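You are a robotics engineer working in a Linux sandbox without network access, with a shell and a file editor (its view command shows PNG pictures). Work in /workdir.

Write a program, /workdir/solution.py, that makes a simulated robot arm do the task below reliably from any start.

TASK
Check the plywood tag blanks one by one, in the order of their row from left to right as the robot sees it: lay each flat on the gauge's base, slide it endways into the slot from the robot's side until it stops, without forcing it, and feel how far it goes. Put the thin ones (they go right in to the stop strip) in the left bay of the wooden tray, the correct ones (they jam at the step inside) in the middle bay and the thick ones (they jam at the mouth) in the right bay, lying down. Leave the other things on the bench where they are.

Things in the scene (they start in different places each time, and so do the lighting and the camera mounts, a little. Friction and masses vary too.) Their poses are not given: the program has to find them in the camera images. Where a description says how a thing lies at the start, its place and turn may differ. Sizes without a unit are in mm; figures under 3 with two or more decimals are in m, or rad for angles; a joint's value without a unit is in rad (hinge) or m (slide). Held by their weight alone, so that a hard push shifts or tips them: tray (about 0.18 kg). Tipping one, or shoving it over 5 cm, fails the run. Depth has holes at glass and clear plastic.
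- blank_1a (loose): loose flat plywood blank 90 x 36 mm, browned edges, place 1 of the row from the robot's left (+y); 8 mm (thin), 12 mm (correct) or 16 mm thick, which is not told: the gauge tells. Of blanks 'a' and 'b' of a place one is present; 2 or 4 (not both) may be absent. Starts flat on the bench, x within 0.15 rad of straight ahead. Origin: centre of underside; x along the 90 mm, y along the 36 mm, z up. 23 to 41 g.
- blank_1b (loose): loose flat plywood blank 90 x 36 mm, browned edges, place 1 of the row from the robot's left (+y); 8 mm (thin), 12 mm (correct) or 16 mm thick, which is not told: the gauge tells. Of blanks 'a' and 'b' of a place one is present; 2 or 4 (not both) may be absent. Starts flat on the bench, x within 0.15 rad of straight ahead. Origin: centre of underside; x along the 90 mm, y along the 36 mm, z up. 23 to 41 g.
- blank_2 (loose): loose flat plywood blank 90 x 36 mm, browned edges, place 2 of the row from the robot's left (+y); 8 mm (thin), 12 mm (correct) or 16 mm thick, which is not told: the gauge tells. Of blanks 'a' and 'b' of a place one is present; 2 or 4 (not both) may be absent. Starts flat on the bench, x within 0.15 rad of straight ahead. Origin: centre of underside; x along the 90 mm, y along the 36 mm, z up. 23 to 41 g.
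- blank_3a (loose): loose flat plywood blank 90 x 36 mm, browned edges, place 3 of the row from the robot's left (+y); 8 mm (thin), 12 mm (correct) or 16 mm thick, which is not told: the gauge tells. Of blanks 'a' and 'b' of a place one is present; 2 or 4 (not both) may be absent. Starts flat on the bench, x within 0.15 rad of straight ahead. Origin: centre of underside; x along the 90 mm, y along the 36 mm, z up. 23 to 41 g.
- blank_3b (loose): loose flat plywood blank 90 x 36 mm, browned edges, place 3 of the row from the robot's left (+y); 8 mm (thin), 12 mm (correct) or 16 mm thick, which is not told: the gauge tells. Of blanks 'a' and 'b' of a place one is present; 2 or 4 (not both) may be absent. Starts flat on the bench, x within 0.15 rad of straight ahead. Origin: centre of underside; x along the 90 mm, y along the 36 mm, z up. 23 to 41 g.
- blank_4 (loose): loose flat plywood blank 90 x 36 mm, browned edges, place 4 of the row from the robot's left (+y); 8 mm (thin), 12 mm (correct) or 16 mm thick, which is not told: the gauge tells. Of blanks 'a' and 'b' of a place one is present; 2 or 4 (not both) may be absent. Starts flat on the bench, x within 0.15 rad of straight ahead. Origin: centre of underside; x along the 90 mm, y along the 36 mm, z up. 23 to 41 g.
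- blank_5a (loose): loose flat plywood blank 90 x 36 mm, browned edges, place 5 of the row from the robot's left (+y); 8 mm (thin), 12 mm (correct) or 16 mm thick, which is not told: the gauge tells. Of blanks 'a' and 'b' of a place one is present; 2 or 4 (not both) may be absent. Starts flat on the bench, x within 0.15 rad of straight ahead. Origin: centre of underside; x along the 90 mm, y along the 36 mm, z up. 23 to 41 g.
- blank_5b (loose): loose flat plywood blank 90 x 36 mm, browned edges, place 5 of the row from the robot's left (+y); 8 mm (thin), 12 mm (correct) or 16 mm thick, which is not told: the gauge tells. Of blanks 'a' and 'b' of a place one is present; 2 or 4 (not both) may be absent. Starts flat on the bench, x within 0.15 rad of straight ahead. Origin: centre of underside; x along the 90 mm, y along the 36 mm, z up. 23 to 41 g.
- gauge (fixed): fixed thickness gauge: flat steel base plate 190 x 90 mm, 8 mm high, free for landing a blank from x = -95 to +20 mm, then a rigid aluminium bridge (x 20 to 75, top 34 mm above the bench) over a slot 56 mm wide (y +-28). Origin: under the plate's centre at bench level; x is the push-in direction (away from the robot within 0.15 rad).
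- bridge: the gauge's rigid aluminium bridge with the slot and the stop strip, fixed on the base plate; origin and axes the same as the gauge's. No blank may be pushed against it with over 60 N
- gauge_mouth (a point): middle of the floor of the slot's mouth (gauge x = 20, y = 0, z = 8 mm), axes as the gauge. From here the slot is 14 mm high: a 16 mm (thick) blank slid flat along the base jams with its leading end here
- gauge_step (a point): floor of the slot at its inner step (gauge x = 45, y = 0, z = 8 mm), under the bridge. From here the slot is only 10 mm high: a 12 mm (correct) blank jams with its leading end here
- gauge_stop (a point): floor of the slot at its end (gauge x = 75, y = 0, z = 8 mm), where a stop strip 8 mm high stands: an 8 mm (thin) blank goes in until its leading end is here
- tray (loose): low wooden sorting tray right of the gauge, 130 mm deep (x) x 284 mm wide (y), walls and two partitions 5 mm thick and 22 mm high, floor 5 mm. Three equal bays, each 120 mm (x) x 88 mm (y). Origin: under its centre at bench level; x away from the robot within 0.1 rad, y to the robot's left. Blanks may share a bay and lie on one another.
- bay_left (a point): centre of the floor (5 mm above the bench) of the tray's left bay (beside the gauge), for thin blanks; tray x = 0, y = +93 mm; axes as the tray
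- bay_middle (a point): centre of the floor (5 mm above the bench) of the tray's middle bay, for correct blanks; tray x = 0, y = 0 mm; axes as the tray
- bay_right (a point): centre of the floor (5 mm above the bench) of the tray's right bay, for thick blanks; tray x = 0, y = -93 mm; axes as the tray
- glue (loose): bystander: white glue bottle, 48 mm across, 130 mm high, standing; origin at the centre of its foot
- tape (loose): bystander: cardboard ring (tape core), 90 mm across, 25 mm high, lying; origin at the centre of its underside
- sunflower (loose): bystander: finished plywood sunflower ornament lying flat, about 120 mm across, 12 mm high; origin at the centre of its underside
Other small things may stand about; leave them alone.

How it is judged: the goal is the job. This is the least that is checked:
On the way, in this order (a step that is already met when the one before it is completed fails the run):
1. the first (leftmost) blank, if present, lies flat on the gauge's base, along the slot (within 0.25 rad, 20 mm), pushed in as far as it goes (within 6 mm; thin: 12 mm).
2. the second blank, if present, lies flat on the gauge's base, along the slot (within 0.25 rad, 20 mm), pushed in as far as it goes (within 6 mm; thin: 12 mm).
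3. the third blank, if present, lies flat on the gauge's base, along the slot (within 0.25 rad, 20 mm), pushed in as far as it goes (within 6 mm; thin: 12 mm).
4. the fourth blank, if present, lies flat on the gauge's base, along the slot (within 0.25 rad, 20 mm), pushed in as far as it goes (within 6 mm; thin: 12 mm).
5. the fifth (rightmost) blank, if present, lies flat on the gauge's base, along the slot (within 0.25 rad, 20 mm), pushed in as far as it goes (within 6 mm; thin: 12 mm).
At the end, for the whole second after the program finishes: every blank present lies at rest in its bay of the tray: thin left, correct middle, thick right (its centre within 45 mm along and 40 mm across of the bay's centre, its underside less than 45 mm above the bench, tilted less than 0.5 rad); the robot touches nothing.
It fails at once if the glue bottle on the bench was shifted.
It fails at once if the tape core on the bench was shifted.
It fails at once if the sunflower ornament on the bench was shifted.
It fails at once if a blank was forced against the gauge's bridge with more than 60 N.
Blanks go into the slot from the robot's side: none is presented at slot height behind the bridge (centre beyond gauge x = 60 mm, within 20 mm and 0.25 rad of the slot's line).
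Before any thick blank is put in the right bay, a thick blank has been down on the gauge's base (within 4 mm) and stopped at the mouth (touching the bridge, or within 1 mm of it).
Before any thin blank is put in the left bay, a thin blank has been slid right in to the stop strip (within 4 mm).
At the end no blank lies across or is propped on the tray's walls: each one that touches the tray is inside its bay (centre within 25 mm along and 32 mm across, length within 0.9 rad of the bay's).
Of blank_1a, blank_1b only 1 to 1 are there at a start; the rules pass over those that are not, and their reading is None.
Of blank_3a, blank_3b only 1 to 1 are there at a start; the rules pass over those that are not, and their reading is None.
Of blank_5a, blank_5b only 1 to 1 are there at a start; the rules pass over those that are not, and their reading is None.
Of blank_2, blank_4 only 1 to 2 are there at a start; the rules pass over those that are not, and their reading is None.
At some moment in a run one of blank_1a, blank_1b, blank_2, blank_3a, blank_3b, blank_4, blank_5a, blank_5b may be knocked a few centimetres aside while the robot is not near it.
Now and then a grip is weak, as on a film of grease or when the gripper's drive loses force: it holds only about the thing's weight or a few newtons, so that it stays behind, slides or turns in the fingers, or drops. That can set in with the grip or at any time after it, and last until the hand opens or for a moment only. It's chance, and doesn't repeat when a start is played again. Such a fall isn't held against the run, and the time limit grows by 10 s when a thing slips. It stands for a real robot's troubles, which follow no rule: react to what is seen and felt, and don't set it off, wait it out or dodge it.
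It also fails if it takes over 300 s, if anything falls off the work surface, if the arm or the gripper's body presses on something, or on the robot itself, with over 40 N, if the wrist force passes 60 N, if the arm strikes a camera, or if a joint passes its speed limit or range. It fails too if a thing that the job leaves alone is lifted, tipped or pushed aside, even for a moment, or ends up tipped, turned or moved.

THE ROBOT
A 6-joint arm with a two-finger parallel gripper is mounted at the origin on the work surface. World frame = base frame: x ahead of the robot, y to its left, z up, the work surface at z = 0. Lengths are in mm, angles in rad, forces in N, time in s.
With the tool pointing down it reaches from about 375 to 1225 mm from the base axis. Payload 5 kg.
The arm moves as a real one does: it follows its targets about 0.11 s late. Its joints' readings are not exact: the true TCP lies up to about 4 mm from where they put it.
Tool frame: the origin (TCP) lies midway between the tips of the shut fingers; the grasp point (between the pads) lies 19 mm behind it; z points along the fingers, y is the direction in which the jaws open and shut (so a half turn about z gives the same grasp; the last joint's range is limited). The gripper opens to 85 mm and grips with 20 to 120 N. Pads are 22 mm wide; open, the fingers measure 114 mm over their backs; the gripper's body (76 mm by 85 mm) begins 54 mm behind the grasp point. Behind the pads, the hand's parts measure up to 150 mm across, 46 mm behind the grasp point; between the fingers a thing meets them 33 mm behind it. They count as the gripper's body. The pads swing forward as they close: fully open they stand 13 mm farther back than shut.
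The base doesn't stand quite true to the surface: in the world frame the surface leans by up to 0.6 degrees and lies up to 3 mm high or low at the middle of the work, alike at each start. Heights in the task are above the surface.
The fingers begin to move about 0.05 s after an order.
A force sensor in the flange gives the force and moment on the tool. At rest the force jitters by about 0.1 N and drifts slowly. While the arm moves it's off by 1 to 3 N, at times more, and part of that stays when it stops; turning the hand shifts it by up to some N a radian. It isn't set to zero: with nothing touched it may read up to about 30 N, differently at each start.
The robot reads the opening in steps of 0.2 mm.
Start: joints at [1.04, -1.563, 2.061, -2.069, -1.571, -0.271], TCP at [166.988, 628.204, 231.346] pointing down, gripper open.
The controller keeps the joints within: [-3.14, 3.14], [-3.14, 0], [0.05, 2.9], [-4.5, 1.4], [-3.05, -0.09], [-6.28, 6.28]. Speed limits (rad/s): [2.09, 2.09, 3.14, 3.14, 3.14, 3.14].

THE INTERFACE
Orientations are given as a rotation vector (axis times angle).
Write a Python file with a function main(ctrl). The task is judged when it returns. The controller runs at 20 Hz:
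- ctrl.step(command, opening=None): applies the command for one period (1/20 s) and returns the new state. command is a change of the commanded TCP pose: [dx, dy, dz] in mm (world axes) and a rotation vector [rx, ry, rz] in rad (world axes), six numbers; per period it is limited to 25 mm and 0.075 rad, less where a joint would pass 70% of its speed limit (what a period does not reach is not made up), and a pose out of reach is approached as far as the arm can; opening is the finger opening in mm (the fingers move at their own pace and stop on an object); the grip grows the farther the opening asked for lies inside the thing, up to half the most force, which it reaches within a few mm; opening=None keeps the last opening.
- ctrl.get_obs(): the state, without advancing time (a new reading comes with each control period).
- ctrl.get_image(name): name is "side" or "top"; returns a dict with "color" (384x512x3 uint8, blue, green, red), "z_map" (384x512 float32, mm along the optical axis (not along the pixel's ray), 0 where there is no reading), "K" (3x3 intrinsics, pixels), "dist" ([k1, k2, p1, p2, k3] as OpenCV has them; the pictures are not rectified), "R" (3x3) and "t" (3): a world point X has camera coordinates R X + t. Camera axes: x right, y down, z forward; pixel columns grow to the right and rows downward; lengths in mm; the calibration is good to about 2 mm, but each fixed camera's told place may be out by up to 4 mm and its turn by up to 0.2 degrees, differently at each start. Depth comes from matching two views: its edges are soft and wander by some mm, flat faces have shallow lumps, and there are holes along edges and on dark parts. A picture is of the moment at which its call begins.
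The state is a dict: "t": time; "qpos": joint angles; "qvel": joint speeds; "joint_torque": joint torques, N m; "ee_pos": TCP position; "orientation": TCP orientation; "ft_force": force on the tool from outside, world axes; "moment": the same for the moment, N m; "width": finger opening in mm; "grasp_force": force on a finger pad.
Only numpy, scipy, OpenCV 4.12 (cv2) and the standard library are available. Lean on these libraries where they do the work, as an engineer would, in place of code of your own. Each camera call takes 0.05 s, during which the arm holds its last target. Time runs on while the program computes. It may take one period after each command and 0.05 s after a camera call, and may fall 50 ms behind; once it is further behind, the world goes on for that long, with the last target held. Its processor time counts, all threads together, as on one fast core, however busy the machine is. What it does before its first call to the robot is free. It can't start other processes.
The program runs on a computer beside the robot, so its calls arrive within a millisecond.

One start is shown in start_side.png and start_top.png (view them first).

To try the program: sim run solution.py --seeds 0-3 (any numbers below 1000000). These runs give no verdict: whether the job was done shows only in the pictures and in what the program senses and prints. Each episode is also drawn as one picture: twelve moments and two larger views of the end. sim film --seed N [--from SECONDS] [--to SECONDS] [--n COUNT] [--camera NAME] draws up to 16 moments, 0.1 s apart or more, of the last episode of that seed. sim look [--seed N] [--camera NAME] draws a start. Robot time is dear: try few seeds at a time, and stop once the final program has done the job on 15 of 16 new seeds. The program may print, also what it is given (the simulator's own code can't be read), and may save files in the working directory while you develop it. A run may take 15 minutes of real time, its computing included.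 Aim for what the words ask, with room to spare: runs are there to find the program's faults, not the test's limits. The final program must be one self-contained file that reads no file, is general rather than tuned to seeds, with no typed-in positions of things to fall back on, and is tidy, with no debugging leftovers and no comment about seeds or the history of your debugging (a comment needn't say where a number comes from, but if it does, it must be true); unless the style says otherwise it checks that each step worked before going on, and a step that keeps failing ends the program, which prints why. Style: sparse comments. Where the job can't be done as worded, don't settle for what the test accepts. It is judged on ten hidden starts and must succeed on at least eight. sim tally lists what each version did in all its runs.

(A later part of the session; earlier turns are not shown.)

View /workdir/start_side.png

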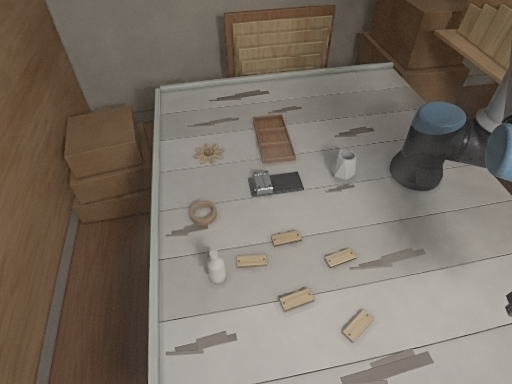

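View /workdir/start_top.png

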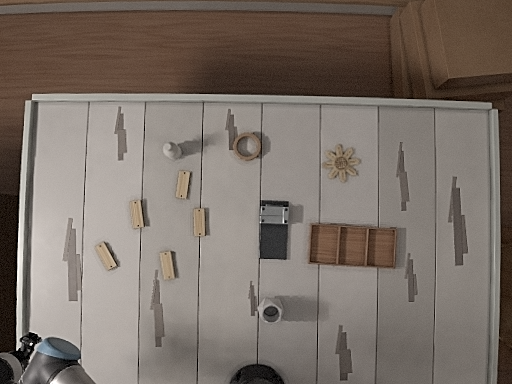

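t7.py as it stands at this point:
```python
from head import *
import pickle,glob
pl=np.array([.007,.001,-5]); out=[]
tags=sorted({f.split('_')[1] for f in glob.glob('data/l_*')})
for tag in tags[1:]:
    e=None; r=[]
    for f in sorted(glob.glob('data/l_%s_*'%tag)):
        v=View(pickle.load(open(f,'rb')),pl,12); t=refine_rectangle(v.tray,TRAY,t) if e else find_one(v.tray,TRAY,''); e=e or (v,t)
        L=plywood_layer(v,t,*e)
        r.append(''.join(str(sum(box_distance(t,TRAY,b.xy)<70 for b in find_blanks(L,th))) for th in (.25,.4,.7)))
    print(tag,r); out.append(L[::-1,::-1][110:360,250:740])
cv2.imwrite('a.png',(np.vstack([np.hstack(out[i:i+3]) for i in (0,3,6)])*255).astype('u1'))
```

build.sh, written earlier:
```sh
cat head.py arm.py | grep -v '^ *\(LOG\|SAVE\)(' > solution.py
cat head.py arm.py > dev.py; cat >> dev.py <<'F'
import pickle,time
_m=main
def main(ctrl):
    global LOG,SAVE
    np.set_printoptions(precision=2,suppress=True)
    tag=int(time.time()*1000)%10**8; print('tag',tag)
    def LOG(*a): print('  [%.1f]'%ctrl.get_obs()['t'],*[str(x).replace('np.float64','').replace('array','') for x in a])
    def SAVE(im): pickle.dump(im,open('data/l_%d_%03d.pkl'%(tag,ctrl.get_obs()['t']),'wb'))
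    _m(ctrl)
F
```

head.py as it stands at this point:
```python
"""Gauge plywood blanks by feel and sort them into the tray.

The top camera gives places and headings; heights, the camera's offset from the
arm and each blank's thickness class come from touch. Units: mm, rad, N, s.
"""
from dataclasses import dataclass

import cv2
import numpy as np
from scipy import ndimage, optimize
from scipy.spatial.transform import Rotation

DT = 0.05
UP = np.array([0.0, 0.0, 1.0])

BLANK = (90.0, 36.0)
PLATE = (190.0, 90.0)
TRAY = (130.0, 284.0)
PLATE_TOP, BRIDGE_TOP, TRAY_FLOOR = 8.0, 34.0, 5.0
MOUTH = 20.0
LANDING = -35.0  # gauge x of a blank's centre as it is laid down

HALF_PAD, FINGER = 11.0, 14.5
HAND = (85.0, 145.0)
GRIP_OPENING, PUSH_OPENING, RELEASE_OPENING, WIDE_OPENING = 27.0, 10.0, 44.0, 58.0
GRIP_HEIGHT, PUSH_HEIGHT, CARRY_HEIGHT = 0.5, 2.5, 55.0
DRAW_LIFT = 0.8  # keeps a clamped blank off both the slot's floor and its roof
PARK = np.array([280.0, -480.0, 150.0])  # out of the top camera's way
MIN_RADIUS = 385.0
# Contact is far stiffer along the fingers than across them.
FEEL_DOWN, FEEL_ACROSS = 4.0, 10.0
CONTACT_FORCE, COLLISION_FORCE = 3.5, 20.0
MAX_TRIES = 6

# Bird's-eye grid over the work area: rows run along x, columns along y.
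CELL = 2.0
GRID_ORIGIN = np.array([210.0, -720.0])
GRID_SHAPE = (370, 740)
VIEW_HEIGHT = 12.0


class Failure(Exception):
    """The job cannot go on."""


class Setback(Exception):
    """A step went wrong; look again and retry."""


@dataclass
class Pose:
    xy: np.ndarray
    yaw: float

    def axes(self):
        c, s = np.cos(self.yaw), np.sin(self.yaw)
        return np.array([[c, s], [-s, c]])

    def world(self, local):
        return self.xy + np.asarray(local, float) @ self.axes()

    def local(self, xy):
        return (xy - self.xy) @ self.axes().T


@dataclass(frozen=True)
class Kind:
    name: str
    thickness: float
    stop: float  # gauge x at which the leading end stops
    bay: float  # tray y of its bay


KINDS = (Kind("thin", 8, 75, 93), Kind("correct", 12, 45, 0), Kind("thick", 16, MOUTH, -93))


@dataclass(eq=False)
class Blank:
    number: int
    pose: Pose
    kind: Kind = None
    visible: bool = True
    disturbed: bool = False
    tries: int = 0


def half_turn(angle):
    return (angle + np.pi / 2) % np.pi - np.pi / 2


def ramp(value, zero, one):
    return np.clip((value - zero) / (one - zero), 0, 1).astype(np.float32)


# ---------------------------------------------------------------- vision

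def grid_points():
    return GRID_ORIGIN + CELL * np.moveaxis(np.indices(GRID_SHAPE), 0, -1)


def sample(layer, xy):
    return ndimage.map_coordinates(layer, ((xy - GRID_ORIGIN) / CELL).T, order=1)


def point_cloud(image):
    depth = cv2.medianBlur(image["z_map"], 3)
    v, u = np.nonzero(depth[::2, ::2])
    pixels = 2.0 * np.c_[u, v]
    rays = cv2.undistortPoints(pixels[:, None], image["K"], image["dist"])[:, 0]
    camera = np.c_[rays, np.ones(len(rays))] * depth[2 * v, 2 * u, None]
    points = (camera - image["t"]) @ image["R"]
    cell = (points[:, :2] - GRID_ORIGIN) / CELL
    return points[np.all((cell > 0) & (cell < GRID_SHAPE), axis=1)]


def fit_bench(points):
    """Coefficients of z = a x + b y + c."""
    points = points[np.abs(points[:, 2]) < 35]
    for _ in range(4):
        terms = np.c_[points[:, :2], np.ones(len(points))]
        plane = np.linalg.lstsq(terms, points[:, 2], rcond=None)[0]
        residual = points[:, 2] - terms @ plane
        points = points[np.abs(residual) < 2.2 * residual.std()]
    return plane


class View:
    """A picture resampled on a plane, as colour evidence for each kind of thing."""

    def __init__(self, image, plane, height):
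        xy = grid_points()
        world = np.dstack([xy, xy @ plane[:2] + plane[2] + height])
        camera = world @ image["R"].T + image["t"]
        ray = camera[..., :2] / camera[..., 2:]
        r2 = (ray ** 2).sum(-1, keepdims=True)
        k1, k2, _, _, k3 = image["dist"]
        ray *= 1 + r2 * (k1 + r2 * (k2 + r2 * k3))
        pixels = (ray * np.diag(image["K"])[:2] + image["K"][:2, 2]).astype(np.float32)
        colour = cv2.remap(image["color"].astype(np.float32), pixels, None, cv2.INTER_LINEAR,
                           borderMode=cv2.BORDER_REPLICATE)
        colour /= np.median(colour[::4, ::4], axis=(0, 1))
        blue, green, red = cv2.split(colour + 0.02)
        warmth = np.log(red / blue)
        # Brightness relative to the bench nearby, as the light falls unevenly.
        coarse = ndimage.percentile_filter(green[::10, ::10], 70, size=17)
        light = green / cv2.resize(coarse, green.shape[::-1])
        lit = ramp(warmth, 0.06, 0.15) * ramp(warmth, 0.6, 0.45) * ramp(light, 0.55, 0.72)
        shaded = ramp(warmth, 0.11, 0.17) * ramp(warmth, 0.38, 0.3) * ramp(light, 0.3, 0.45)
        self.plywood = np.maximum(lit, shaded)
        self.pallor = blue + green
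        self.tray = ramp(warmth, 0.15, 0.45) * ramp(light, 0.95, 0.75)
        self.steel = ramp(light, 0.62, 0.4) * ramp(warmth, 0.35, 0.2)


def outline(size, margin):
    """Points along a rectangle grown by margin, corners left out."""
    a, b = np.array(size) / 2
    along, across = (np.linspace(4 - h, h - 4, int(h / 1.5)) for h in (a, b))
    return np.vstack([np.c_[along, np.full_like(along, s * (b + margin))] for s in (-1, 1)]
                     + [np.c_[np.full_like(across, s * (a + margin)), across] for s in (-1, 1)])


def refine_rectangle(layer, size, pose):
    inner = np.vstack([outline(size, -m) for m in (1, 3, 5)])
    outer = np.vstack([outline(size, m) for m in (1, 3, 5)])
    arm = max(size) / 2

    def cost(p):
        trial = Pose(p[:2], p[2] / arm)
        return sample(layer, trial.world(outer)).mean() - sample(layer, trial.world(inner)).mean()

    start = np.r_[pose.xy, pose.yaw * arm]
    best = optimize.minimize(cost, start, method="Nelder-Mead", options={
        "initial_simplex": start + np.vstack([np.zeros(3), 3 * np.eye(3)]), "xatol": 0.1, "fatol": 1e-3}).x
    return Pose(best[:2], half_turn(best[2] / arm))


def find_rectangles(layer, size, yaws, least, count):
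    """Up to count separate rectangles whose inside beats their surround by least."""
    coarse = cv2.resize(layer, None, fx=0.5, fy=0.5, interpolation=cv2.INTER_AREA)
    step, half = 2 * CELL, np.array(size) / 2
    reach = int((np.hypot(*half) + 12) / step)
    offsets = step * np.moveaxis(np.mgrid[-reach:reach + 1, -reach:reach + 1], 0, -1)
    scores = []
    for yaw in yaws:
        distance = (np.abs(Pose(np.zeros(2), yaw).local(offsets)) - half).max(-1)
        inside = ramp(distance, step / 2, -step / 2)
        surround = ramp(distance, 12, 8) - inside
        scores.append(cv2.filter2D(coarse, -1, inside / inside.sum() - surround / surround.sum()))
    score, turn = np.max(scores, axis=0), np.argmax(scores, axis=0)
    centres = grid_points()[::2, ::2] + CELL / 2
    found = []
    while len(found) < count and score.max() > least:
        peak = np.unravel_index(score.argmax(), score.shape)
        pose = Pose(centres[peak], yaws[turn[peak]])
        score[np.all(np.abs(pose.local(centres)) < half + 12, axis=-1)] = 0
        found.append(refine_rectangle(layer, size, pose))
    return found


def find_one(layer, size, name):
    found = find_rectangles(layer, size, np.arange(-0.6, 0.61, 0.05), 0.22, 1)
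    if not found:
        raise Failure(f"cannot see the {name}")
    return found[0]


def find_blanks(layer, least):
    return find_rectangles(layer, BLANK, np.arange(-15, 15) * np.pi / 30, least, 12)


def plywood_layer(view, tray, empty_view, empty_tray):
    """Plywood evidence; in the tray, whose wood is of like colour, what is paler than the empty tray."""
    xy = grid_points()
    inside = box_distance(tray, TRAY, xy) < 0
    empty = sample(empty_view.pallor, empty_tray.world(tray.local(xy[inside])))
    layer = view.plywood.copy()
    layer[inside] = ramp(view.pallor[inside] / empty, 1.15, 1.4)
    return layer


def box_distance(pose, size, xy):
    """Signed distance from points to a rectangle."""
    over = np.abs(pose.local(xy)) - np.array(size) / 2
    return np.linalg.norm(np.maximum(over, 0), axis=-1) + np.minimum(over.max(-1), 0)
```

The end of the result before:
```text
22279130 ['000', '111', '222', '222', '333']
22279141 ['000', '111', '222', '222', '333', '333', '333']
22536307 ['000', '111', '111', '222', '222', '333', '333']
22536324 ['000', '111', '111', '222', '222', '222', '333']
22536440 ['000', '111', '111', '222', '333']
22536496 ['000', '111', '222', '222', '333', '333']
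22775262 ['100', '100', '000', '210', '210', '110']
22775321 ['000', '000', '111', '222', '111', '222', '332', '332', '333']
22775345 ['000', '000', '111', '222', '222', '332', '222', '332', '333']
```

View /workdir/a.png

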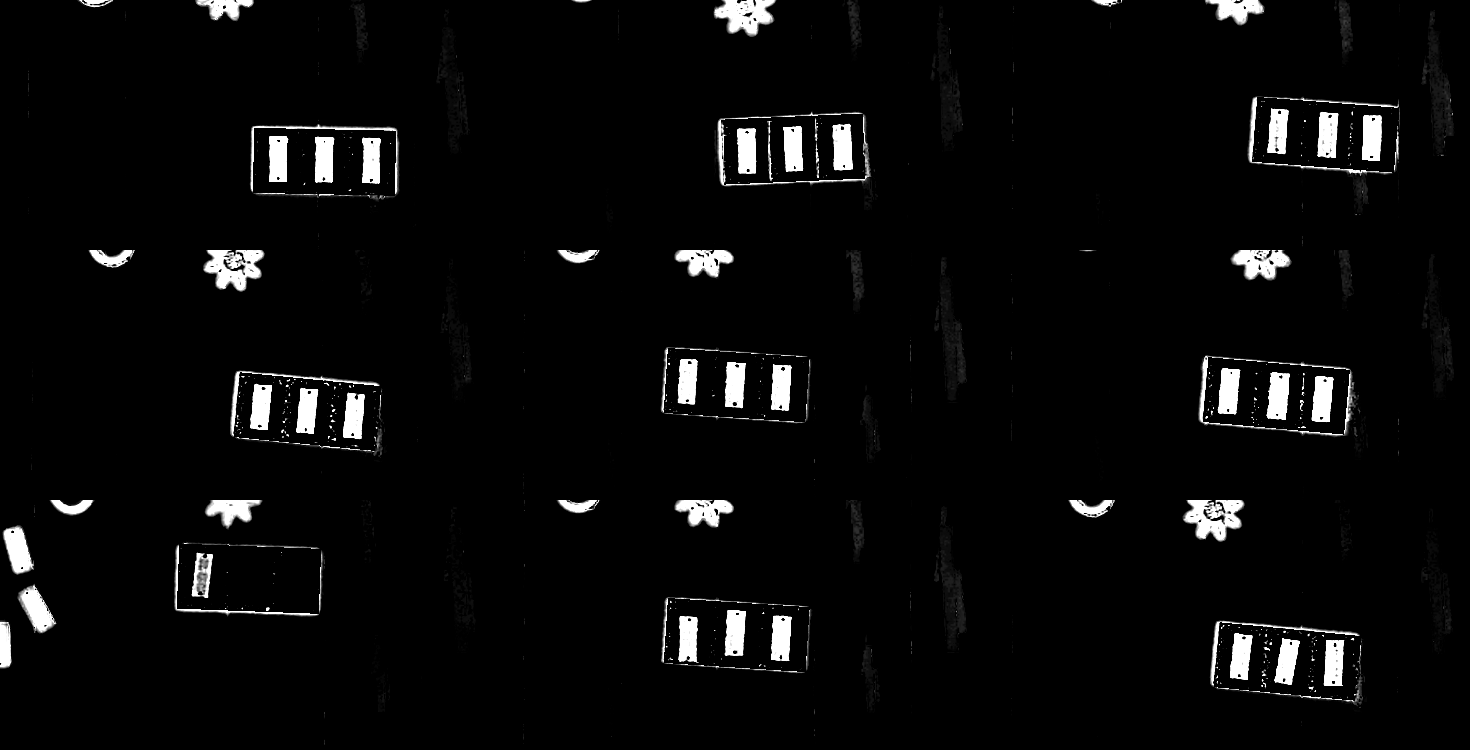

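```bash
cd /workdir; sed -i 's|/ empty, 1.15, 1.4)|/ empty, 1.1, 1.28)|' head.py; python3 t7.py; sh build.sh; sim run drop.py --seeds 6; cat solution.py
```

```text
22279130 ['000', '111', '222', '222', '333']
22279141 ['000', '111', '222', '222', '333', '333', '433']
22536307 ['000', '111', '111', '222', '222', '333', '333']
22536324 ['000', '111', '111', '222', '222', '222', '333']
22536440 ['000', '111', '111', '222', '333']
22536496 ['000', '111', '222', '222', '333', '333']
22775262 ['100', '100', '000', '211', '211', '111']
22775321 ['000', '000', '111', '222', '111', '222', '332', '332', '333']
22775345 ['000', '000', '111', '222', '222', '332', '222', '332', '333']
seed 6: ran (273.49 s, 1.54 s of it while the program computed)
  peaks (forces smoothed over 0.04 s; joint_speed as a share of its limit): {'wrist_N': 20.21, 'joint_speed': 0.5}
  printed:
    tag 23047062
      [18.9] calib [2.71 1.03] 5.26359527221301 114.08984328972815 [596.88   3.46] [ 569.97 -236.51] 116.87349036992394
      [22.3] look [(([378., 413.]), (0.15)), (([440., 258.]), (0.03)), (([629., 224.]), (0.27)), (([510., 185.]), (0.48))] []
      [31.9] pick 0 58.0 0.7
      [35.6] INJECT [-59.85  50.22] [-43.11 293.96]
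    blank 1: the blank slipped out of the fingers
      [35.9] at [562.  13.  55.]
      [39.6] look [(([554.,  33.]), (-0.01)), (([440., 258.]), (0.03)), (([629., 224.]), (0.27)), (([511., 185.]), (0.49))] []
      [51.7] pick 0 58.0 8.1
      [59.0] set False 0.8
    blank 1 went 55.2 mm into the slot: thin
      [81.7] set False 0.8
      [84.8] look [(([440., 258.]), (0.03)), (([629., 224.]), (0.27)), (([511., 185.]), (0.49))] ['thin']
    blank 1 lies in the thin bay
      [93.7] pick 0 58.0 0.4
      [102.4] set False 0.8
    blank 2 went 25.2 mm into the slot: correct
      [113.6] INJECT [-93.24 -79.43] [-76.75 164.42]
    blank 2: the blank slipped out of the fingers
      [113.9] at [ 459. -127.   54.]
      [116.9] look [(([629., 224.]), (0.27)), (([511., 185.]), (0.49)), (([ 474., -102.]), (0.03))] ['thin']
      [130.4] pick 0 58.0 0.1
    blank 2: the blank slipped out of the fingers
      [131.5] at [ 477. -101.   37.]
      [134.7] look [(([629., 223.]), (0.28)), (([ 474., -103.]), (0.05)), (([511., 185.]), (0.49))] ['thin']
      [148.2] pick 0 58.0 0.1
      [157.1] set False 0.2
      [159.9] look [(([629., 224.]), (0.27)), (([511., 185.]), (0.49))] ['correct', 'thin']
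    blank 2 lies in the correct bay
      [169.0] pick 0 58.0 0.3
      [177.3] set False 1.0
    blank 3 went 55.2 mm into the slot: thin
      [194.1] INJECT [ -85.12 -151.03] [-69.18  92.89]
    blank 3: the blank slipped out of the fingers
      [194.4] at [ 583. -146.   55.]
      [197.7] look [(([511., 185.]), (0.48)), (([ 542., -146.]), (0.03))] ['correct']
      [207.7] pick 0 48 13.0
      [216.2] set False 0.0
      [219.3] look [(([511., 185.]), (0.48))] ['correct', 'thin']
    blank 3 lies in the thin bay
      [228.0] pick 0 58.0 0.3
      [236.1] set False 1.0
    blank 4 went 0.1 mm into the slot: thick
      [245.7] INJECT [-130.87 -317.35] [-114.97  -73.44]
    blank 4: the blank slipped out of the fingers
      [246.1] at [ 456. -337.   53.]
      [248.7] look [(([ 454., -323.]), (-0.01))] ['correct', 'thin']
      [261.5] pick 0 58.0 0.3
      [269.6] set False 1.0
      [272.2] look [] ['correct', 'thick', 'thin']
    blank 4 lies in the thick bay
    all blanks are sorted
seed 6 drawn, picture: /workdir/pics/film_23_6.png
1 run
"""Gauge plywood blanks by feel and sort them into the tray.

The top camera gives places and headings; heights, the camera's offset from the
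arm and each blank's thickness class come from touch. Units: mm, rad, N, s.
"""
from dataclasses import dataclass

import cv2
import numpy as np
from scipy import ndimage, optimize
from scipy.spatial.transform import Rotation

DT = 0.05
UP = np.array([0.0, 0.0, 1.0])

BLANK = (90.0, 36.0)
PLATE = (190.0, 90.0)
TRAY = (130.0, 284.0)
PLATE_TOP, BRIDGE_TOP, TRAY_FLOOR = 8.0, 34.0, 5.0
MOUTH = 20.0
LANDING = -35.0  # gauge x of a blank's centre as it is laid down

HALF_PAD, FINGER = 11.0, 14.5
HAND = (85.0, 145.0)
GRIP_OPENING, PUSH_OPENING, RELEASE_OPENING, WIDE_OPENING = 27.0, 10.0, 44.0, 58.0
GRIP_HEIGHT, PUSH_HEIGHT, CARRY_HEIGHT = 0.5, 2.5, 55.0
DRAW_LIFT = 0.8  # keeps a clamped blank off both the slot's floor and its roof
PARK = np.array([280.0, -480.0, 150.0])  # out of the top camera's way
MIN_RADIUS = 385.0
# Contact is far stiffer along the fingers than across them.
FEEL_DOWN, FEEL_ACROSS = 4.0, 10.0
CONTACT_FORCE, COLLISION_FORCE = 3.5, 20.0
MAX_TRIES = 6

# Bird's-eye grid over the work area: rows run along x, columns along y.
CELL = 2.0
GRID_ORIGIN = np.array([210.0, -720.0])
GRID_SHAPE = (370, 740)
VIEW_HEIGHT = 12.0


class Failure(Exception):
    """The job cannot go on."""


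class Setback(Exception):
    """A step went wrong; look again and retry."""


@dataclass
class Pose:
    xy: np.ndarray
    yaw: float

    def axes(self):
        c, s = np.cos(self.yaw), np.sin(self.yaw)
        return np.array([[c, s], [-s, c]])

    def world(self, local):
        return self.xy + np.asarray(local, float) @ self.axes()

    def local(self, xy):
        return (xy - self.xy) @ self.axes().T


@dataclass(frozen=True)
class Kind:
    name: str
    thickness: float
    stop: float  # gauge x at which the leading end stops
    bay: float  # tray y of its bay


KINDS = (Kind("thin", 8, 75, 93), Kind("correct", 12, 45, 0), Kind("thick", 16, MOUTH, -93))


@dataclass(eq=False)
class Blank:
    number: int
    pose: Pose
    kind: Kind = None
    visible: bool = True
    disturbed: bool = False
    tries: int = 0


def half_turn(angle):
    return (angle + np.pi / 2) % np.pi - np.pi / 2


def ramp(value, zero, one):
    return np.clip((value - zero) / (one - zero), 0, 1).astype(np.float32)


# ---------------------------------------------------------------- vision

def grid_points():
    return GRID_ORIGIN + CELL * np.moveaxis(np.indices(GRID_SHAPE), 0, -1)


def sample(layer, xy):
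    return ndimage.map_coordinates(layer, ((xy - GRID_ORIGIN) / CELL).T, order=1)


def point_cloud(image):
    depth = cv2.medianBlur(image["z_map"], 3)
    v, u = np.nonzero(depth[::2, ::2])
    pixels = 2.0 * np.c_[u, v]
    rays = cv2.undistortPoints(pixels[:, None], image["K"], image["dist"])[:, 0]
    camera = np.c_[rays, np.ones(len(rays))] * depth[2 * v, 2 * u, None]
    points = (camera - image["t"]) @ image["R"]
    cell = (points[:, :2] - GRID_ORIGIN) / CELL
    return points[np.all((cell > 0) & (cell < GRID_SHAPE), axis=1)]


def fit_bench(points):
    """Coefficients of z = a x + b y + c."""
    points = points[np.abs(points[:, 2]) < 35]
    for _ in range(4):
        terms = np.c_[points[:, :2], np.ones(len(points))]
        plane = np.linalg.lstsq(terms, points[:, 2], rcond=None)[0]
        residual = points[:, 2] - terms @ plane
        points = points[np.abs(residual) < 2.2 * residual.std()]
    return plane


class View:
    """A picture resampled on a plane, as colour evidence for each kind of thing."""

    def __init__(self, image, plane, height):
        xy = grid_points()
        world = np.dstack([xy, xy @ plane[:2] + plane[2] + height])
        camera = world @ image["R"].T + image["t"]
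        ray = camera[..., :2] / camera[..., 2:]
        r2 = (ray ** 2).sum(-1, keepdims=True)
        k1, k2, _, _, k3 = image["dist"]
        ray *= 1 + r2 * (k1 + r2 * (k2 + r2 * k3))
        pixels = (ray * np.diag(image["K"])[:2] + image["K"][:2, 2]).astype(np.float32)
        colour = cv2.remap(image["color"].astype(np.float32), pixels, None, cv2.INTER_LINEAR,
                           borderMode=cv2.BORDER_REPLICATE)
        colour /= np.median(colour[::4, ::4], axis=(0, 1))
        blue, green, red = cv2.split(colour + 0.02)
        warmth = np.log(red / blue)
        # Brightness relative to the bench nearby, as the light falls unevenly.
        coarse = ndimage.percentile_filter(green[::10, ::10], 70, size=17)
        light = green / cv2.resize(coarse, green.shape[::-1])
        lit = ramp(warmth, 0.06, 0.15) * ramp(warmth, 0.6, 0.45) * ramp(light, 0.55, 0.72)
        shaded = ramp(warmth, 0.11, 0.17) * ramp(warmth, 0.38, 0.3) * ramp(light, 0.3, 0.45)
        self.plywood = np.maximum(lit, shaded)
        self.pallor = blue + green
        self.tray = ramp(warmth, 0.15, 0.45) * ramp(light, 0.95, 0.75)
        self.steel = ramp(light, 0.62, 0.4) * ramp(warmth, 0.35, 0.2)


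def outline(size, margin):
    """Points along a rectangle grown by margin, corners left out."""
    a, b = np.array(size) / 2
    along, across = (np.linspace(4 - h, h - 4, int(h / 1.5)) for h in (a, b))
    return np.vstack([np.c_[along, np.full_like(along, s * (b + margin))] for s in (-1, 1)]
                     + [np.c_[np.full_like(across, s * (a + margin)), across] for s in (-1, 1)])


def refine_rectangle(layer, size, pose):
    inner = np.vstack([outline(size, -m) for m in (1, 3, 5)])
    outer = np.vstack([outline(size, m) for m in (1, 3, 5)])
    arm = max(size) / 2

    def cost(p):
        trial = Pose(p[:2], p[2] / arm)
        return sample(layer, trial.world(outer)).mean() - sample(layer, trial.world(inner)).mean()

    start = np.r_[pose.xy, pose.yaw * arm]
    best = optimize.minimize(cost, start, method="Nelder-Mead", options={
        "initial_simplex": start + np.vstack([np.zeros(3), 3 * np.eye(3)]), "xatol": 0.1, "fatol": 1e-3}).x
    return Pose(best[:2], half_turn(best[2] / arm))


def find_rectangles(layer, size, yaws, least, count):
    """Up to count separate rectangles whose inside beats their surround by least."""
    coarse = cv2.resize(layer, None, fx=0.5, fy=0.5, interpolation=cv2.INTER_AREA)
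    step, half = 2 * CELL, np.array(size) / 2
    reach = int((np.hypot(*half) + 12) / step)
    offsets = step * np.moveaxis(np.mgrid[-reach:reach + 1, -reach:reach + 1], 0, -1)
    scores = []
    for yaw in yaws:
        distance = (np.abs(Pose(np.zeros(2), yaw).local(offsets)) - half).max(-1)
        inside = ramp(distance, step / 2, -step / 2)
        surround = ramp(distance, 12, 8) - inside
        scores.append(cv2.filter2D(coarse, -1, inside / inside.sum() - surround / surround.sum()))
    score, turn = np.max(scores, axis=0), np.argmax(scores, axis=0)
    centres = grid_points()[::2, ::2] + CELL / 2
    found = []
    while len(found) < count and score.max() > least:
        peak = np.unravel_index(score.argmax(), score.shape)
        pose = Pose(centres[peak], yaws[turn[peak]])
        score[np.all(np.abs(pose.local(centres)) < half + 12, axis=-1)] = 0
        found.append(refine_rectangle(layer, size, pose))
    return found


def find_one(layer, size, name):
    found = find_rectangles(layer, size, np.arange(-0.6, 0.61, 0.05), 0.22, 1)
    if not found:
        raise Failure(f"cannot see the {name}")
    return found[0]


def find_blanks(layer, least):
    return find_rectangles(layer, BLANK, np.arange(-15, 15) * np.pi / 30, least, 12)


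def plywood_layer(view, tray, empty_view, empty_tray):
    """Plywood evidence; in the tray, whose wood is of like colour, what is paler than the empty tray."""
    xy = grid_points()
    inside = box_distance(tray, TRAY, xy) < 0
    empty = sample(empty_view.pallor, empty_tray.world(tray.local(xy[inside])))
    layer = view.plywood.copy()
    layer[inside] = ramp(view.pallor[inside] / empty, 1.1, 1.28)
    return layer


def box_distance(pose, size, xy):
    """Signed distance from points to a rectangle."""
    over = np.abs(pose.local(xy)) - np.array(size) / 2
    return np.linalg.norm(np.maximum(over, 0), axis=-1) + np.minimum(over.max(-1), 0)


# ---------------------------------------------------------------- arm

def pad_retreat(opening):
    """How far the fingertips stand back from the TCP at this opening."""
    return np.interp(opening, [16, 36, 48, 60, 85], [0, 1.0, 2.7, 5.1, 13])


class Arm:
    """Guarded moves with the tool pointing down."""

    def __init__(self, ctrl):
        self.ctrl = ctrl
        self.state = ctrl.get_obs()
        self.target = self.position.copy()
        tool_x = Rotation.from_rotvec(self.state["orientation"]).apply([1, 0, 0])
        self.yaw = np.arctan2(tool_x[1], tool_x[0])
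        self.holding = False

    @property
    def position(self):
        return self.state["ee_pos"]

    @property
    def force(self):
        return self.state["ft_force"]

    def step(self, shift=(0, 0, 0), turn=0.0, opening=None):
        self.state = self.ctrl.step([*shift, 0, 0, turn], opening)
        self.target = self.target + shift
        self.yaw += turn
        if self.holding and self.state["width"] < BLANK[1] - 5:
            self.holding = False
            raise Setback("the blank slipped out of the fingers")

    def wait(self, seconds):
        for _ in range(round(seconds / DT)):
            self.step()

    def move(self, goal, yaw=None, speed=400.0, bow=(0, 0, 0)):
        shift = goal - self.target
        turn = 0.0 if yaw is None else yaw - self.yaw
        length = np.linalg.norm(shift)
        duration = max(length / speed * np.pi / 2, np.sqrt(length / 200), abs(turn) / 0.7)
        progress = 0.5 - 0.5 * np.cos(np.linspace(0, np.pi, int(duration / DT) + 2))
        free = self.force.copy()
        for share, swerve in zip(np.diff(progress), np.diff(np.sin(np.pi * progress))):
            self.step(shift * share + np.multiply(bow, swerve), turn * share)
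            if np.linalg.norm(self.force - free) > COLLISION_FORCE:
                self.step(self.position - self.target - 3 * shift / max(length, 1))
                self.wait(0.3)
                raise Setback("the hand met something on its way")
        self.wait(0.15)
        if np.linalg.norm(self.position - self.target) > 4:
            self.wait(0.4)
            self.target = self.position.copy()
            raise Setback("the arm did not reach its goal")

    def feel(self, direction, distance, speed):
        """Creep until contact and back off; the TCP at contact, or None if there was none."""
        self.wait(0.15)
        end = self.target @ direction + distance
        free = self.force.copy()
        while self.target @ direction < end:
            self.step(direction * speed * DT)
            if (free - self.force) @ direction > CONTACT_FORCE:
                contact, loaded = self.position.copy(), self.force.copy()
                self.step(direction * ((contact - self.target) @ direction - 1.5))
                self.wait(0.3)
                free = self.force.copy()
                # Sensor drift, unlike contact, does not ease off with the arm.
                if (free - loaded) @ direction > CONTACT_FORCE / 2:
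                    return contact
        self.wait(0.2)
        return None

    def fingers(self, opening):
        """Order an opening and return the width at which the fingers come to rest."""
        self.holding = False
        self.step(opening=opening)
        widths = [self.state["width"]]
        while len(widths) < 5 or (np.ptp(widths[-3:]) > 0.3 and len(widths) < 40):
            self.step()
            widths.append(self.state["width"])
        return widths[-1]
< truncated lines 378-392 >
... arm coordinates less camera coordinates
        self.lift = 0.0  # bench height as felt less bench height as seen
        self.piles = {kind: [] for kind in KINDS}
        self.empty = None  # the tray's first view and pose with the arm parked
        self.survey()

    def survey(self):
        top, side = (self.ctrl.get_image(name) for name in ("top", "side"))
        self.plane = fit_bench(point_cloud(side))
        points = point_cloud(top)
        points[:, 2] -= np.c_[points[:, :2], np.ones(len(points))] @ fit_bench(points)
        self.tall = points[(points[:, 2] > 50) & (points[:, 2] < 200)]
        self.camera = -top["R"].T @ top["t"]

        view = View(top, self.plane, VIEW_HEIGHT)
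        self.gauge = find_one(View(top, self.plane, PLATE_TOP).steel, PLATE, "gauge")
        self.tray = find_one(view.tray, TRAY, "tray")
        xy = grid_points()
        off_tray = box_distance(self.tray, TRAY, xy) > 10
        plywood = view.plywood * off_tray
        poses = sorted(find_blanks(plywood, 0.56), key=lambda pose: -pose.xy[1])
        if not 4 <= len(poses) <= 5:
            raise Failure(f"expected 4 or 5 blanks but saw {len(poses)}")
        self.pending = [Blank(i + 1, pose) for i, pose in enumerate(poses)]

        # Low wooden and cardboard bystanders, which depth is too coarse to show.
        mask = (plywood + view.tray > 0.6) & off_tray
        for pose in poses:
            mask &= box_distance(pose, BLANK, xy) > 10
        mask = ndimage.binary_opening(mask, np.ones((4, 4)))
        self.bystander_distance = CELL * ndimage.distance_transform_edt(~mask)

    def point(self, xy, height):
        """The arm's coordinates for a place the camera saw, at a height above the bench."""
        return np.r_[xy + self.offset, xy @ self.plane[:2] + self.plane[2] + self.lift + height]

    def height(self, position):
        return position[2] - self.point(position[:2] - self.offset, 0)[2]

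    def on_gauge(self, x, height, y=0.0):
        return self.point(self.gauge.world([x, y]), PLATE_TOP + height)

    def in_gauge(self, position):
        return self.gauge.local(position[:2] - self.offset)

    def gauge_axis(self, index):
        return np.r_[self.gauge.axes()[index], self.gauge.axes()[index] @ self.plane[:2]]

    def pile_top(self, kind):
        return TRAY_FLOOR + kind.thickness * len(self.piles[kind])

    def travel(self, xy, yaw, height=CARRY_HEIGHT, opening=None):
        """Rise, cross over to xy clear of tall things, and stay up."""
        arm = self.arm
        start = arm.target[:2] - self.offset
        share = np.linspace(0, 1, 41)[:, None]
        line, swerve = start + share * (xy - start), np.sin(np.pi * share)
        # Bow outward where the straight line would pass too near the base.
        radii = np.linalg.norm(line, axis=1)
        k = radii.argmin()
        bow = line[k] * max(MIN_RADIUS / radii[k] - 1, 0) / swerve[k] if 8 < k < 32 else np.zeros(2)
        for place in line + swerve * bow:
            near = box_distance(Pose(place, yaw), HAND, self.tall[:, :2]) < 20
            if near.sum() > 3:
                height = max(height, self.tall[near, 2].max() + 40)
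        if self.height(arm.target) < height - 3:
            arm.move(self.point(start, height))
        if opening is not None:
            arm.step(opening=opening)
        arm.move(self.point(xy, height), yaw, 250.0 if arm.holding else 400.0, np.r_[bow, 0])

    def touch(self, direction, distance, speed, what):
        contact = self.arm.feel(direction, distance, speed)
        if contact is None:
            raise Setback(f"did not feel {what}")
        return contact

    def calibrate(self):
        """Feel the gauge's plate and three faces of its bridge to line the camera up with the arm."""
        arm = self.arm
        self.travel(self.gauge.world([-8, 0]), self.gauge.yaw, 150, opening=0)
        arm.move(self.on_gauge(-8, 13))
        self.lift += self.height(self.touch(-UP, 26, FEEL_DOWN, "the gauge's plate")) - PLATE_TOP

        level = BRIDGE_TOP - PLATE_TOP - 8
        arm.move(self.on_gauge(-8, level))
        front = self.in_gauge(self.touch(self.gauge_axis(0), 34, FEEL_ACROSS, "the bridge's front"))
        arm.move(arm.target + 20 * UP)

        def feel_side(y, distance):
            inward = -np.sign(y) * self.gauge_axis(1)
            arm.move(self.on_gauge(front[0] + 28, level + 20, y))
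            arm.move(arm.target - 20 * UP)
            contact = self.touch(inward, distance, FEEL_ACROSS, "the bridge's side")
            arm.move(arm.target + 20 * UP - 3 * inward)
            return self.in_gauge(contact)

        left = feel_side(PLATE[1] / 2 + FINGER + 18, 42)
        right = feel_side(left[1] - PLATE[1] - 2 * FINGER - 6, 24)
        error = np.array([front[0] + HALF_PAD - MOUTH, (left[1] + right[1]) / 2])
        self.offset = self.offset + error @ self.gauge.axes()

    def seen_at(self, pose, height):
        """Correct a pose for the parallax of a top face at this height."""
        scale = (self.camera[2] - height) / (self.camera[2] - VIEW_HEIGHT)
        return Pose(self.camera[:2] + (pose.xy - self.camera[:2]) * scale, pose.yaw)

    def lies_in_bay(self, pose, kind, top):
        corners = self.seen_at(pose, top).world(np.array([[1, 1], [1, -1], [-1, 1], [-1, -1]]) * BLANK / 2)
        return np.all(np.abs(self.tray.local(corners) - [0, kind.bay]) < [61, 47])

    def look(self):
        """Find the tray and the blanks again, and strike off the one in hand if it is in its bay."""
        self.travel(PARK[:2], 0.0, PARK[2])
        image = self.ctrl.get_image("top")
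        view = View(image, self.plane, VIEW_HEIGHT)
        self.tray = refine_rectangle(view.tray, TRAY, self.tray)
        self.empty = self.empty or (view, self.tray)
        plywood = plywood_layer(view, self.tray, *self.empty)
        current = self.pending[0]
        loose, filled = [], set()
        for pose in find_blanks(plywood * (self.bystander_distance > 6), 0.4):
            homes = [kind for kind in KINDS if (self.piles[kind] or kind is current.kind)
                     and self.lies_in_bay(pose, kind, self.pile_top(kind) + kind.thickness * (kind is current.kind))]
            filled.update(homes)
            if not homes:
                loose.append(pose)

        tops = [pile[-1] for kind, pile in self.piles.items() if pile and kind is not current.kind]
        matches = match(self.pending + tops, loose)
        for blank in self.pending + tops:
            blank.visible = blank in matches
            blank.pose = matches.get(blank, blank.pose)
        if not current.visible and current.kind in filled:
            self.piles[current.kind].append(self.pending.pop(0))
            print(f"blank {current.number} lies in the {current.kind.name} bay")
        for blank in tops:
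            if blank.visible:
                blank.disturbed = True
                self.pending.append(self.piles[blank.kind].pop())

    def clearance(self, blank, xy):
        """Distance from points to the nearest thing that would hold up a finger."""
        boxes = [(other.pose, BLANK) for other in self.pending if other is not blank]
        boxes.append((Pose(self.gauge.world([47.5, 0]), self.gauge.yaw), (55, PLATE[1])))
        if box_distance(self.gauge, PLATE, blank.pose.xy) > 0:
            boxes.append((self.gauge, PLATE))
        in_bay = np.max([-box_distance(Pose(self.tray.world([0, kind.bay]), self.tray.yaw), (120, 88), xy)
                         for kind in KINDS], axis=0)
        walls = np.maximum(box_distance(self.tray, TRAY, xy), in_bay)
        return np.min([walls, sample(self.bystander_distance, xy)]
                      + [box_distance(pose, size, xy) for pose, size in boxes])

    def plan_grip(self, blank):
        """Place along the blank and opening that leave the fingers most room, the middle preferred."""
        def merit(option):
            along, opening = option
            fingers = [[along + x, side * (opening / 2 + y)] for side in (-1, 1)
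                       for x in np.linspace(-HALF_PAD, HALF_PAD, 5) for y in np.linspace(0, FINGER, 4)]
            room = min(self.clearance(blank, blank.pose.world(fingers)), (opening - BLANK[1]) / 2)
            hand = Pose(blank.pose.world([along, 0]), blank.pose.yaw)
            room = box_distance(hand, HAND, self.tall[:, :2]).min(initial=room)
            return min(room, 6) + 0.1 * room - 0.1 * abs(along)

        return max(((along, opening) for along in range(-30, 31, 6)
                    for opening in (WIDE_OPENING, 52, 48, RELEASE_OPENING)), key=merit)

    def pick(self, blank):
        """Grip the blank across its width; returns how far ahead of its centre it is held."""
        arm = self.arm
        along, opening = self.plan_grip(blank)
        xy = blank.pose.world([along, 0])
        self.travel(xy, blank.pose.yaw, opening=opening)
        # A blank that has fallen may lie on anything.
        near_tray = box_distance(self.tray, TRAY, xy) < 50
        start = 42 if blank.disturbed and (near_tray or box_distance(self.gauge, PLATE, xy) < 50) else 18
        floor = -8
        for kind, pile in self.piles.items():
            if pile and box_distance(pile[-1].pose, BLANK, xy) < 10:
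                floor = self.pile_top(kind)
                start = max(start, floor + 20)
        retreat = pad_retreat(opening)
        arm.move(self.point(xy, start - retreat))
        contact = arm.feel(-UP, start - floor, FEEL_DOWN)
        bottom = arm.target if contact is None else contact
        arm.move(bottom + (retreat + GRIP_HEIGHT) * UP)
        blank.disturbed = True
        arm.grip()
        return along

    def set_down(self, xy, surface):
        """Lower the held blank until it rests and let go; returns how much too high it rested."""
        arm = self.arm
        arm.move(self.point(xy, surface + 14), speed=60.0)
        contact = arm.feel(-UP, 20, FEEL_DOWN)
        if contact is not None:
            arm.move(contact + 0.4 * UP)
        arm.fingers(RELEASE_OPENING)
        return self.height(arm.target) - surface - GRIP_HEIGHT

    def push_in(self):
        """Slide the blank lying on the plate in with the fingertips; returns its leading end's gauge x."""
        arm = self.arm
        behind = LANDING - BLANK[0] / 2 - HALF_PAD - 7
        arm.fingers(WIDE_OPENING)
        arm.move(self.on_gauge(behind, PUSH_HEIGHT), speed=120.0)
        if arm.fingers(PUSH_OPENING) > PUSH_OPENING + 3:
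            raise Setback("the blank lies too far back on the plate")
        reach = HALF_PAD + BLANK[0]
        contact = arm.feel(self.gauge_axis(0), KINDS[0].stop + 8 - reach - behind, FEEL_ACROSS)
        if contact is None:
            raise Setback("there is no blank on the gauge")
        return self.in_gauge(contact)[0] + reach

    def draw_out(self, lead):
        """Bring the blank back to the landing place and end up holding its middle."""
        arm = self.arm
        centre = lead - BLANK[0] / 2
        hold = min(centre, MOUTH - HALF_PAD - 8)
        arm.fingers(WIDE_OPENING)
        arm.move(self.on_gauge(hold, GRIP_HEIGHT), speed=120.0)
        arm.grip()
        arm.move(arm.target + DRAW_LIFT * UP)
        arm.move(self.on_gauge(hold + LANDING - centre, GRIP_HEIGHT + DRAW_LIFT), speed=60.0)
        if centre - hold > 3:
            arm.fingers(RELEASE_OPENING + 6)
            arm.move(self.on_gauge(LANDING, GRIP_HEIGHT))
            arm.grip()

    def check(self, blank, along):
        """Gauge the held blank; it is held by its middle afterwards."""
        xy = self.gauge.world([LANDING + along, 0])
        self.travel(xy, self.gauge.yaw)
        if self.set_down(xy, PLATE_TOP) > 6:
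            raise Setback("the blank did not land flat")
        # Part way into the slot it is hidden from the camera, so retries go by feel.
        for _ in range(3):
            lead = self.push_in()
            kind = min(KINDS, key=lambda k: abs(k.stop - lead))
            if abs(kind.stop - lead) < 4:
                blank.kind = kind
                print(f"blank {blank.number} went {lead - MOUTH:.1f} mm into the slot: {kind.name}")
            else:
                print(f"blank {blank.number} stuck between the stops, {lead - MOUTH:.1f} mm in")
            try:
                self.draw_out(lead)
            except Setback as setback:
                print(f"blank {blank.number}: {setback}")
                continue
            if blank.kind:
                return
        raise Setback("the blank could not be gauged and drawn out")

    def stow(self, blank, along):
        """Carry the blank round the tray's front, so that a fall cannot put it in a wrong bay."""
        kind = blank.kind
        height = max(CARRY_HEIGHT, self.pile_top(kind) + 18)
        side = self.tray.local(self.arm.target[:2] - self.offset)[1]
        lane = [KINDS[0].bay + 20] if side > TRAY[1] / 2 and kind is not KINDS[0] else []
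        for y in lane + [kind.bay]:
            xy = self.tray.world([-(TRAY[0] + BLANK[0]) / 2 - 5, y])
            self.travel(xy * max(1, MIN_RADIUS / np.linalg.norm(xy)), self.tray.yaw, height)
        xy = self.tray.world([along, kind.bay])
        self.travel(xy, self.tray.yaw, height)
        self.set_down(xy, self.pile_top(kind))

    def handle(self, blank):
        arm = self.arm
        if not blank.visible:
            raise Setback("it is not to be seen")
        along = self.pick(blank)
        try:
            if blank.kind is None:
                self.check(blank, along)
                along = 0
            self.stow(blank, along)
        finally:
            blank.pose = Pose(arm.position[:2] - self.offset, arm.yaw)

    def let_go(self):
        if self.arm.holding:
            self.arm.holding = False
            self.arm.feel(-UP, self.height(self.arm.target), FEEL_DOWN)
        self.arm.fingers(max(RELEASE_OPENING, self.arm.state["width"] + 4))

    def run(self):
        self.calibrate()
        self.look()
        while self.pending:
            blank = self.pending[0]
            blank.tries += 1
            if blank.tries > MAX_TRIES:
                raise Failure(f"blank {blank.number} is still not in its bay after {MAX_TRIES} tries")
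            try:
                self.handle(blank)
            except Setback as setback:
                print(f"blank {blank.number}: {setback}")
                self.let_go()
            self.look()


def match(blanks, poses, reach=130.0):
    """Pair blanks with the poses seen nearest to where they last were."""
    cost = np.full((len(blanks), len(poses) + len(blanks)), reach ** 2)
    for j, pose in enumerate(poses):
        cost[:, j] = [np.sum((blank.pose.xy - pose.xy) ** 2) for blank in blanks]
    return {blanks[i]: poses[j] for i, j in zip(*optimize.linear_sum_assignment(cost)) if j < len(poses)}


def main(ctrl):
    try:
        Job(ctrl).run()
        print("all blanks are sorted")
    except (Failure, Setback) as reason:
        print(f"stopped: {reason}")
```

```bash
cd /workdir; python3 - <<'E'
s=open('arm.py').read()
def R(a,b):
    global s
    assert s.count(a)==1,a
    s=s.replace(a,b)
R("self.on_gauge(-8, 13)","self.on_gauge(-8, 17)")
R("touch(-UP, 26,","touch(-UP, 32,")
R("Carry the blank round the tray's front, so that a fall cannot put it in a wrong bay.","Carry the blank round the tray's front, not over the other bays, and lay it on its pile.")
R("        if not current.visible and current.kind in filled:\n","        over_tray = box_distance(self.tray, TRAY, current.pose.xy) < 30\n        if not current.visible and over_tray and current.kind in filled:\n")
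R('''            homes = [kind for kind in KINDS if (self.piles[kind] or kind is current.kind)
                     and self.lies_in_bay(pose, kind, self.pile_top(kind) + kind.thickness * (kind is current.kind))]
''','''            homes = [kind for kind, top in stocked.items() if self.lies_in_bay(pose, kind, top)]
''')
R('''        loose, filled = [], set()
''','''        stocked = {kind: self.pile_top(kind) for kind in KINDS if self.piles[kind]}
        if current.kind:
            stocked[current.kind] = self.pile_top(current.kind) + current.kind.thickness
        loose, filled = [], set()
''')
R("strike off the one in hand if","strike off the current one if")
open('arm.py','w').write(s)
E
sh build.sh; grep -n "LOG\|SAVE" solution.py; sim run solution.py --seeds 100-103
```

```text
seed 100: ran (189.98 s, 1.08 s of it while the program computed)
  peaks (forces smoothed over 0.04 s; joint_speed as a share of its limit): {'wrist_N': 21.84, 'joint_speed': 0.51}
  printed:
    blank 1 went 55.2 mm into the slot: thin
    blank 1 lies in the thin bay
    blank 2 went -0.1 mm into the slot: thick
    blank 2 lies in the thick bay
    blank 3 went 55.2 mm into the slot: thin
    blank 3 lies in the thin bay
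    blank 4 went 25.2 mm into the slot: correct
    blank 4 lies in the correct bay
    all blanks are sorted
seed 101: ran (199.69 s, 1.04 s of it while the program computed)
  peaks (forces smoothed over 0.04 s; joint_speed as a share of its limit): {'wrist_N': 20.03, 'joint_speed': 0.52}
  printed:
    blank 1 went 55.2 mm into the slot: thin
    blank 1 lies in the thin bay
    blank 2 went 55.2 mm into the slot: thin
    blank 2 lies in the thin bay
    blank 3 went 55.2 mm into the slot: thin
    blank 3 lies in the thin bay
    blank 4 went 25.1 mm into the slot: correct
    blank 4 lies in the correct bay
    all blanks are sorted
seed 102: ran (193.58 s, 1.08 s of it while the program computed)
  peaks (forces smoothed over 0.04 s; joint_speed as a share of its limit): {'wrist_N': 26.1, 'joint_speed': 0.51}
  printed:
    blank 1 went 54.9 mm into the slot: thin
    blank 1 lies in the thin bay
    blank 2 went 54.9 mm into the slot: thin
    blank 2 lies in the thin bay
    blank 3 went 54.9 mm into the slot: thin
    blank 3 lies in the thin bay
    blank 4 went 24.8 mm into the slot: correct
    blank 4 lies in the correct bay
    all blanks are sorted
seed 103: ran (204.67 s, 1.17 s of it while the program computed)
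  peaks (forces smoothed over 0.04 s; joint_speed as a share of its limit): {'wrist_N': 21.4, 'joint_speed': 0.49}
  printed:
    blank 1 went 55.2 mm into the slot: thin
    blank 1: the blank slipped out of the fingers
    blank 1 lies in the thin bay
    blank 2 went -0.1 mm into the slot: thick
    blank 2 lies in the thick bay
    blank 3 went 55.2 mm into the slot: thin
    blank 3 lies in the thin bay
    blank 4 went 0.1 mm into the slot: thick
    blank 4 lies in the thick bay
    all blanks are sorted
seed 100 drawn, picture: /workdir/pics/film_27_100.png
seed 101 drawn, picture: /workdir/pics/film_27_101.png
seed 102 drawn, picture: /workdir/pics/film_27_102.png
seed 103 drawn, picture: /workdir/pics/film_27_103.png
4 run
```

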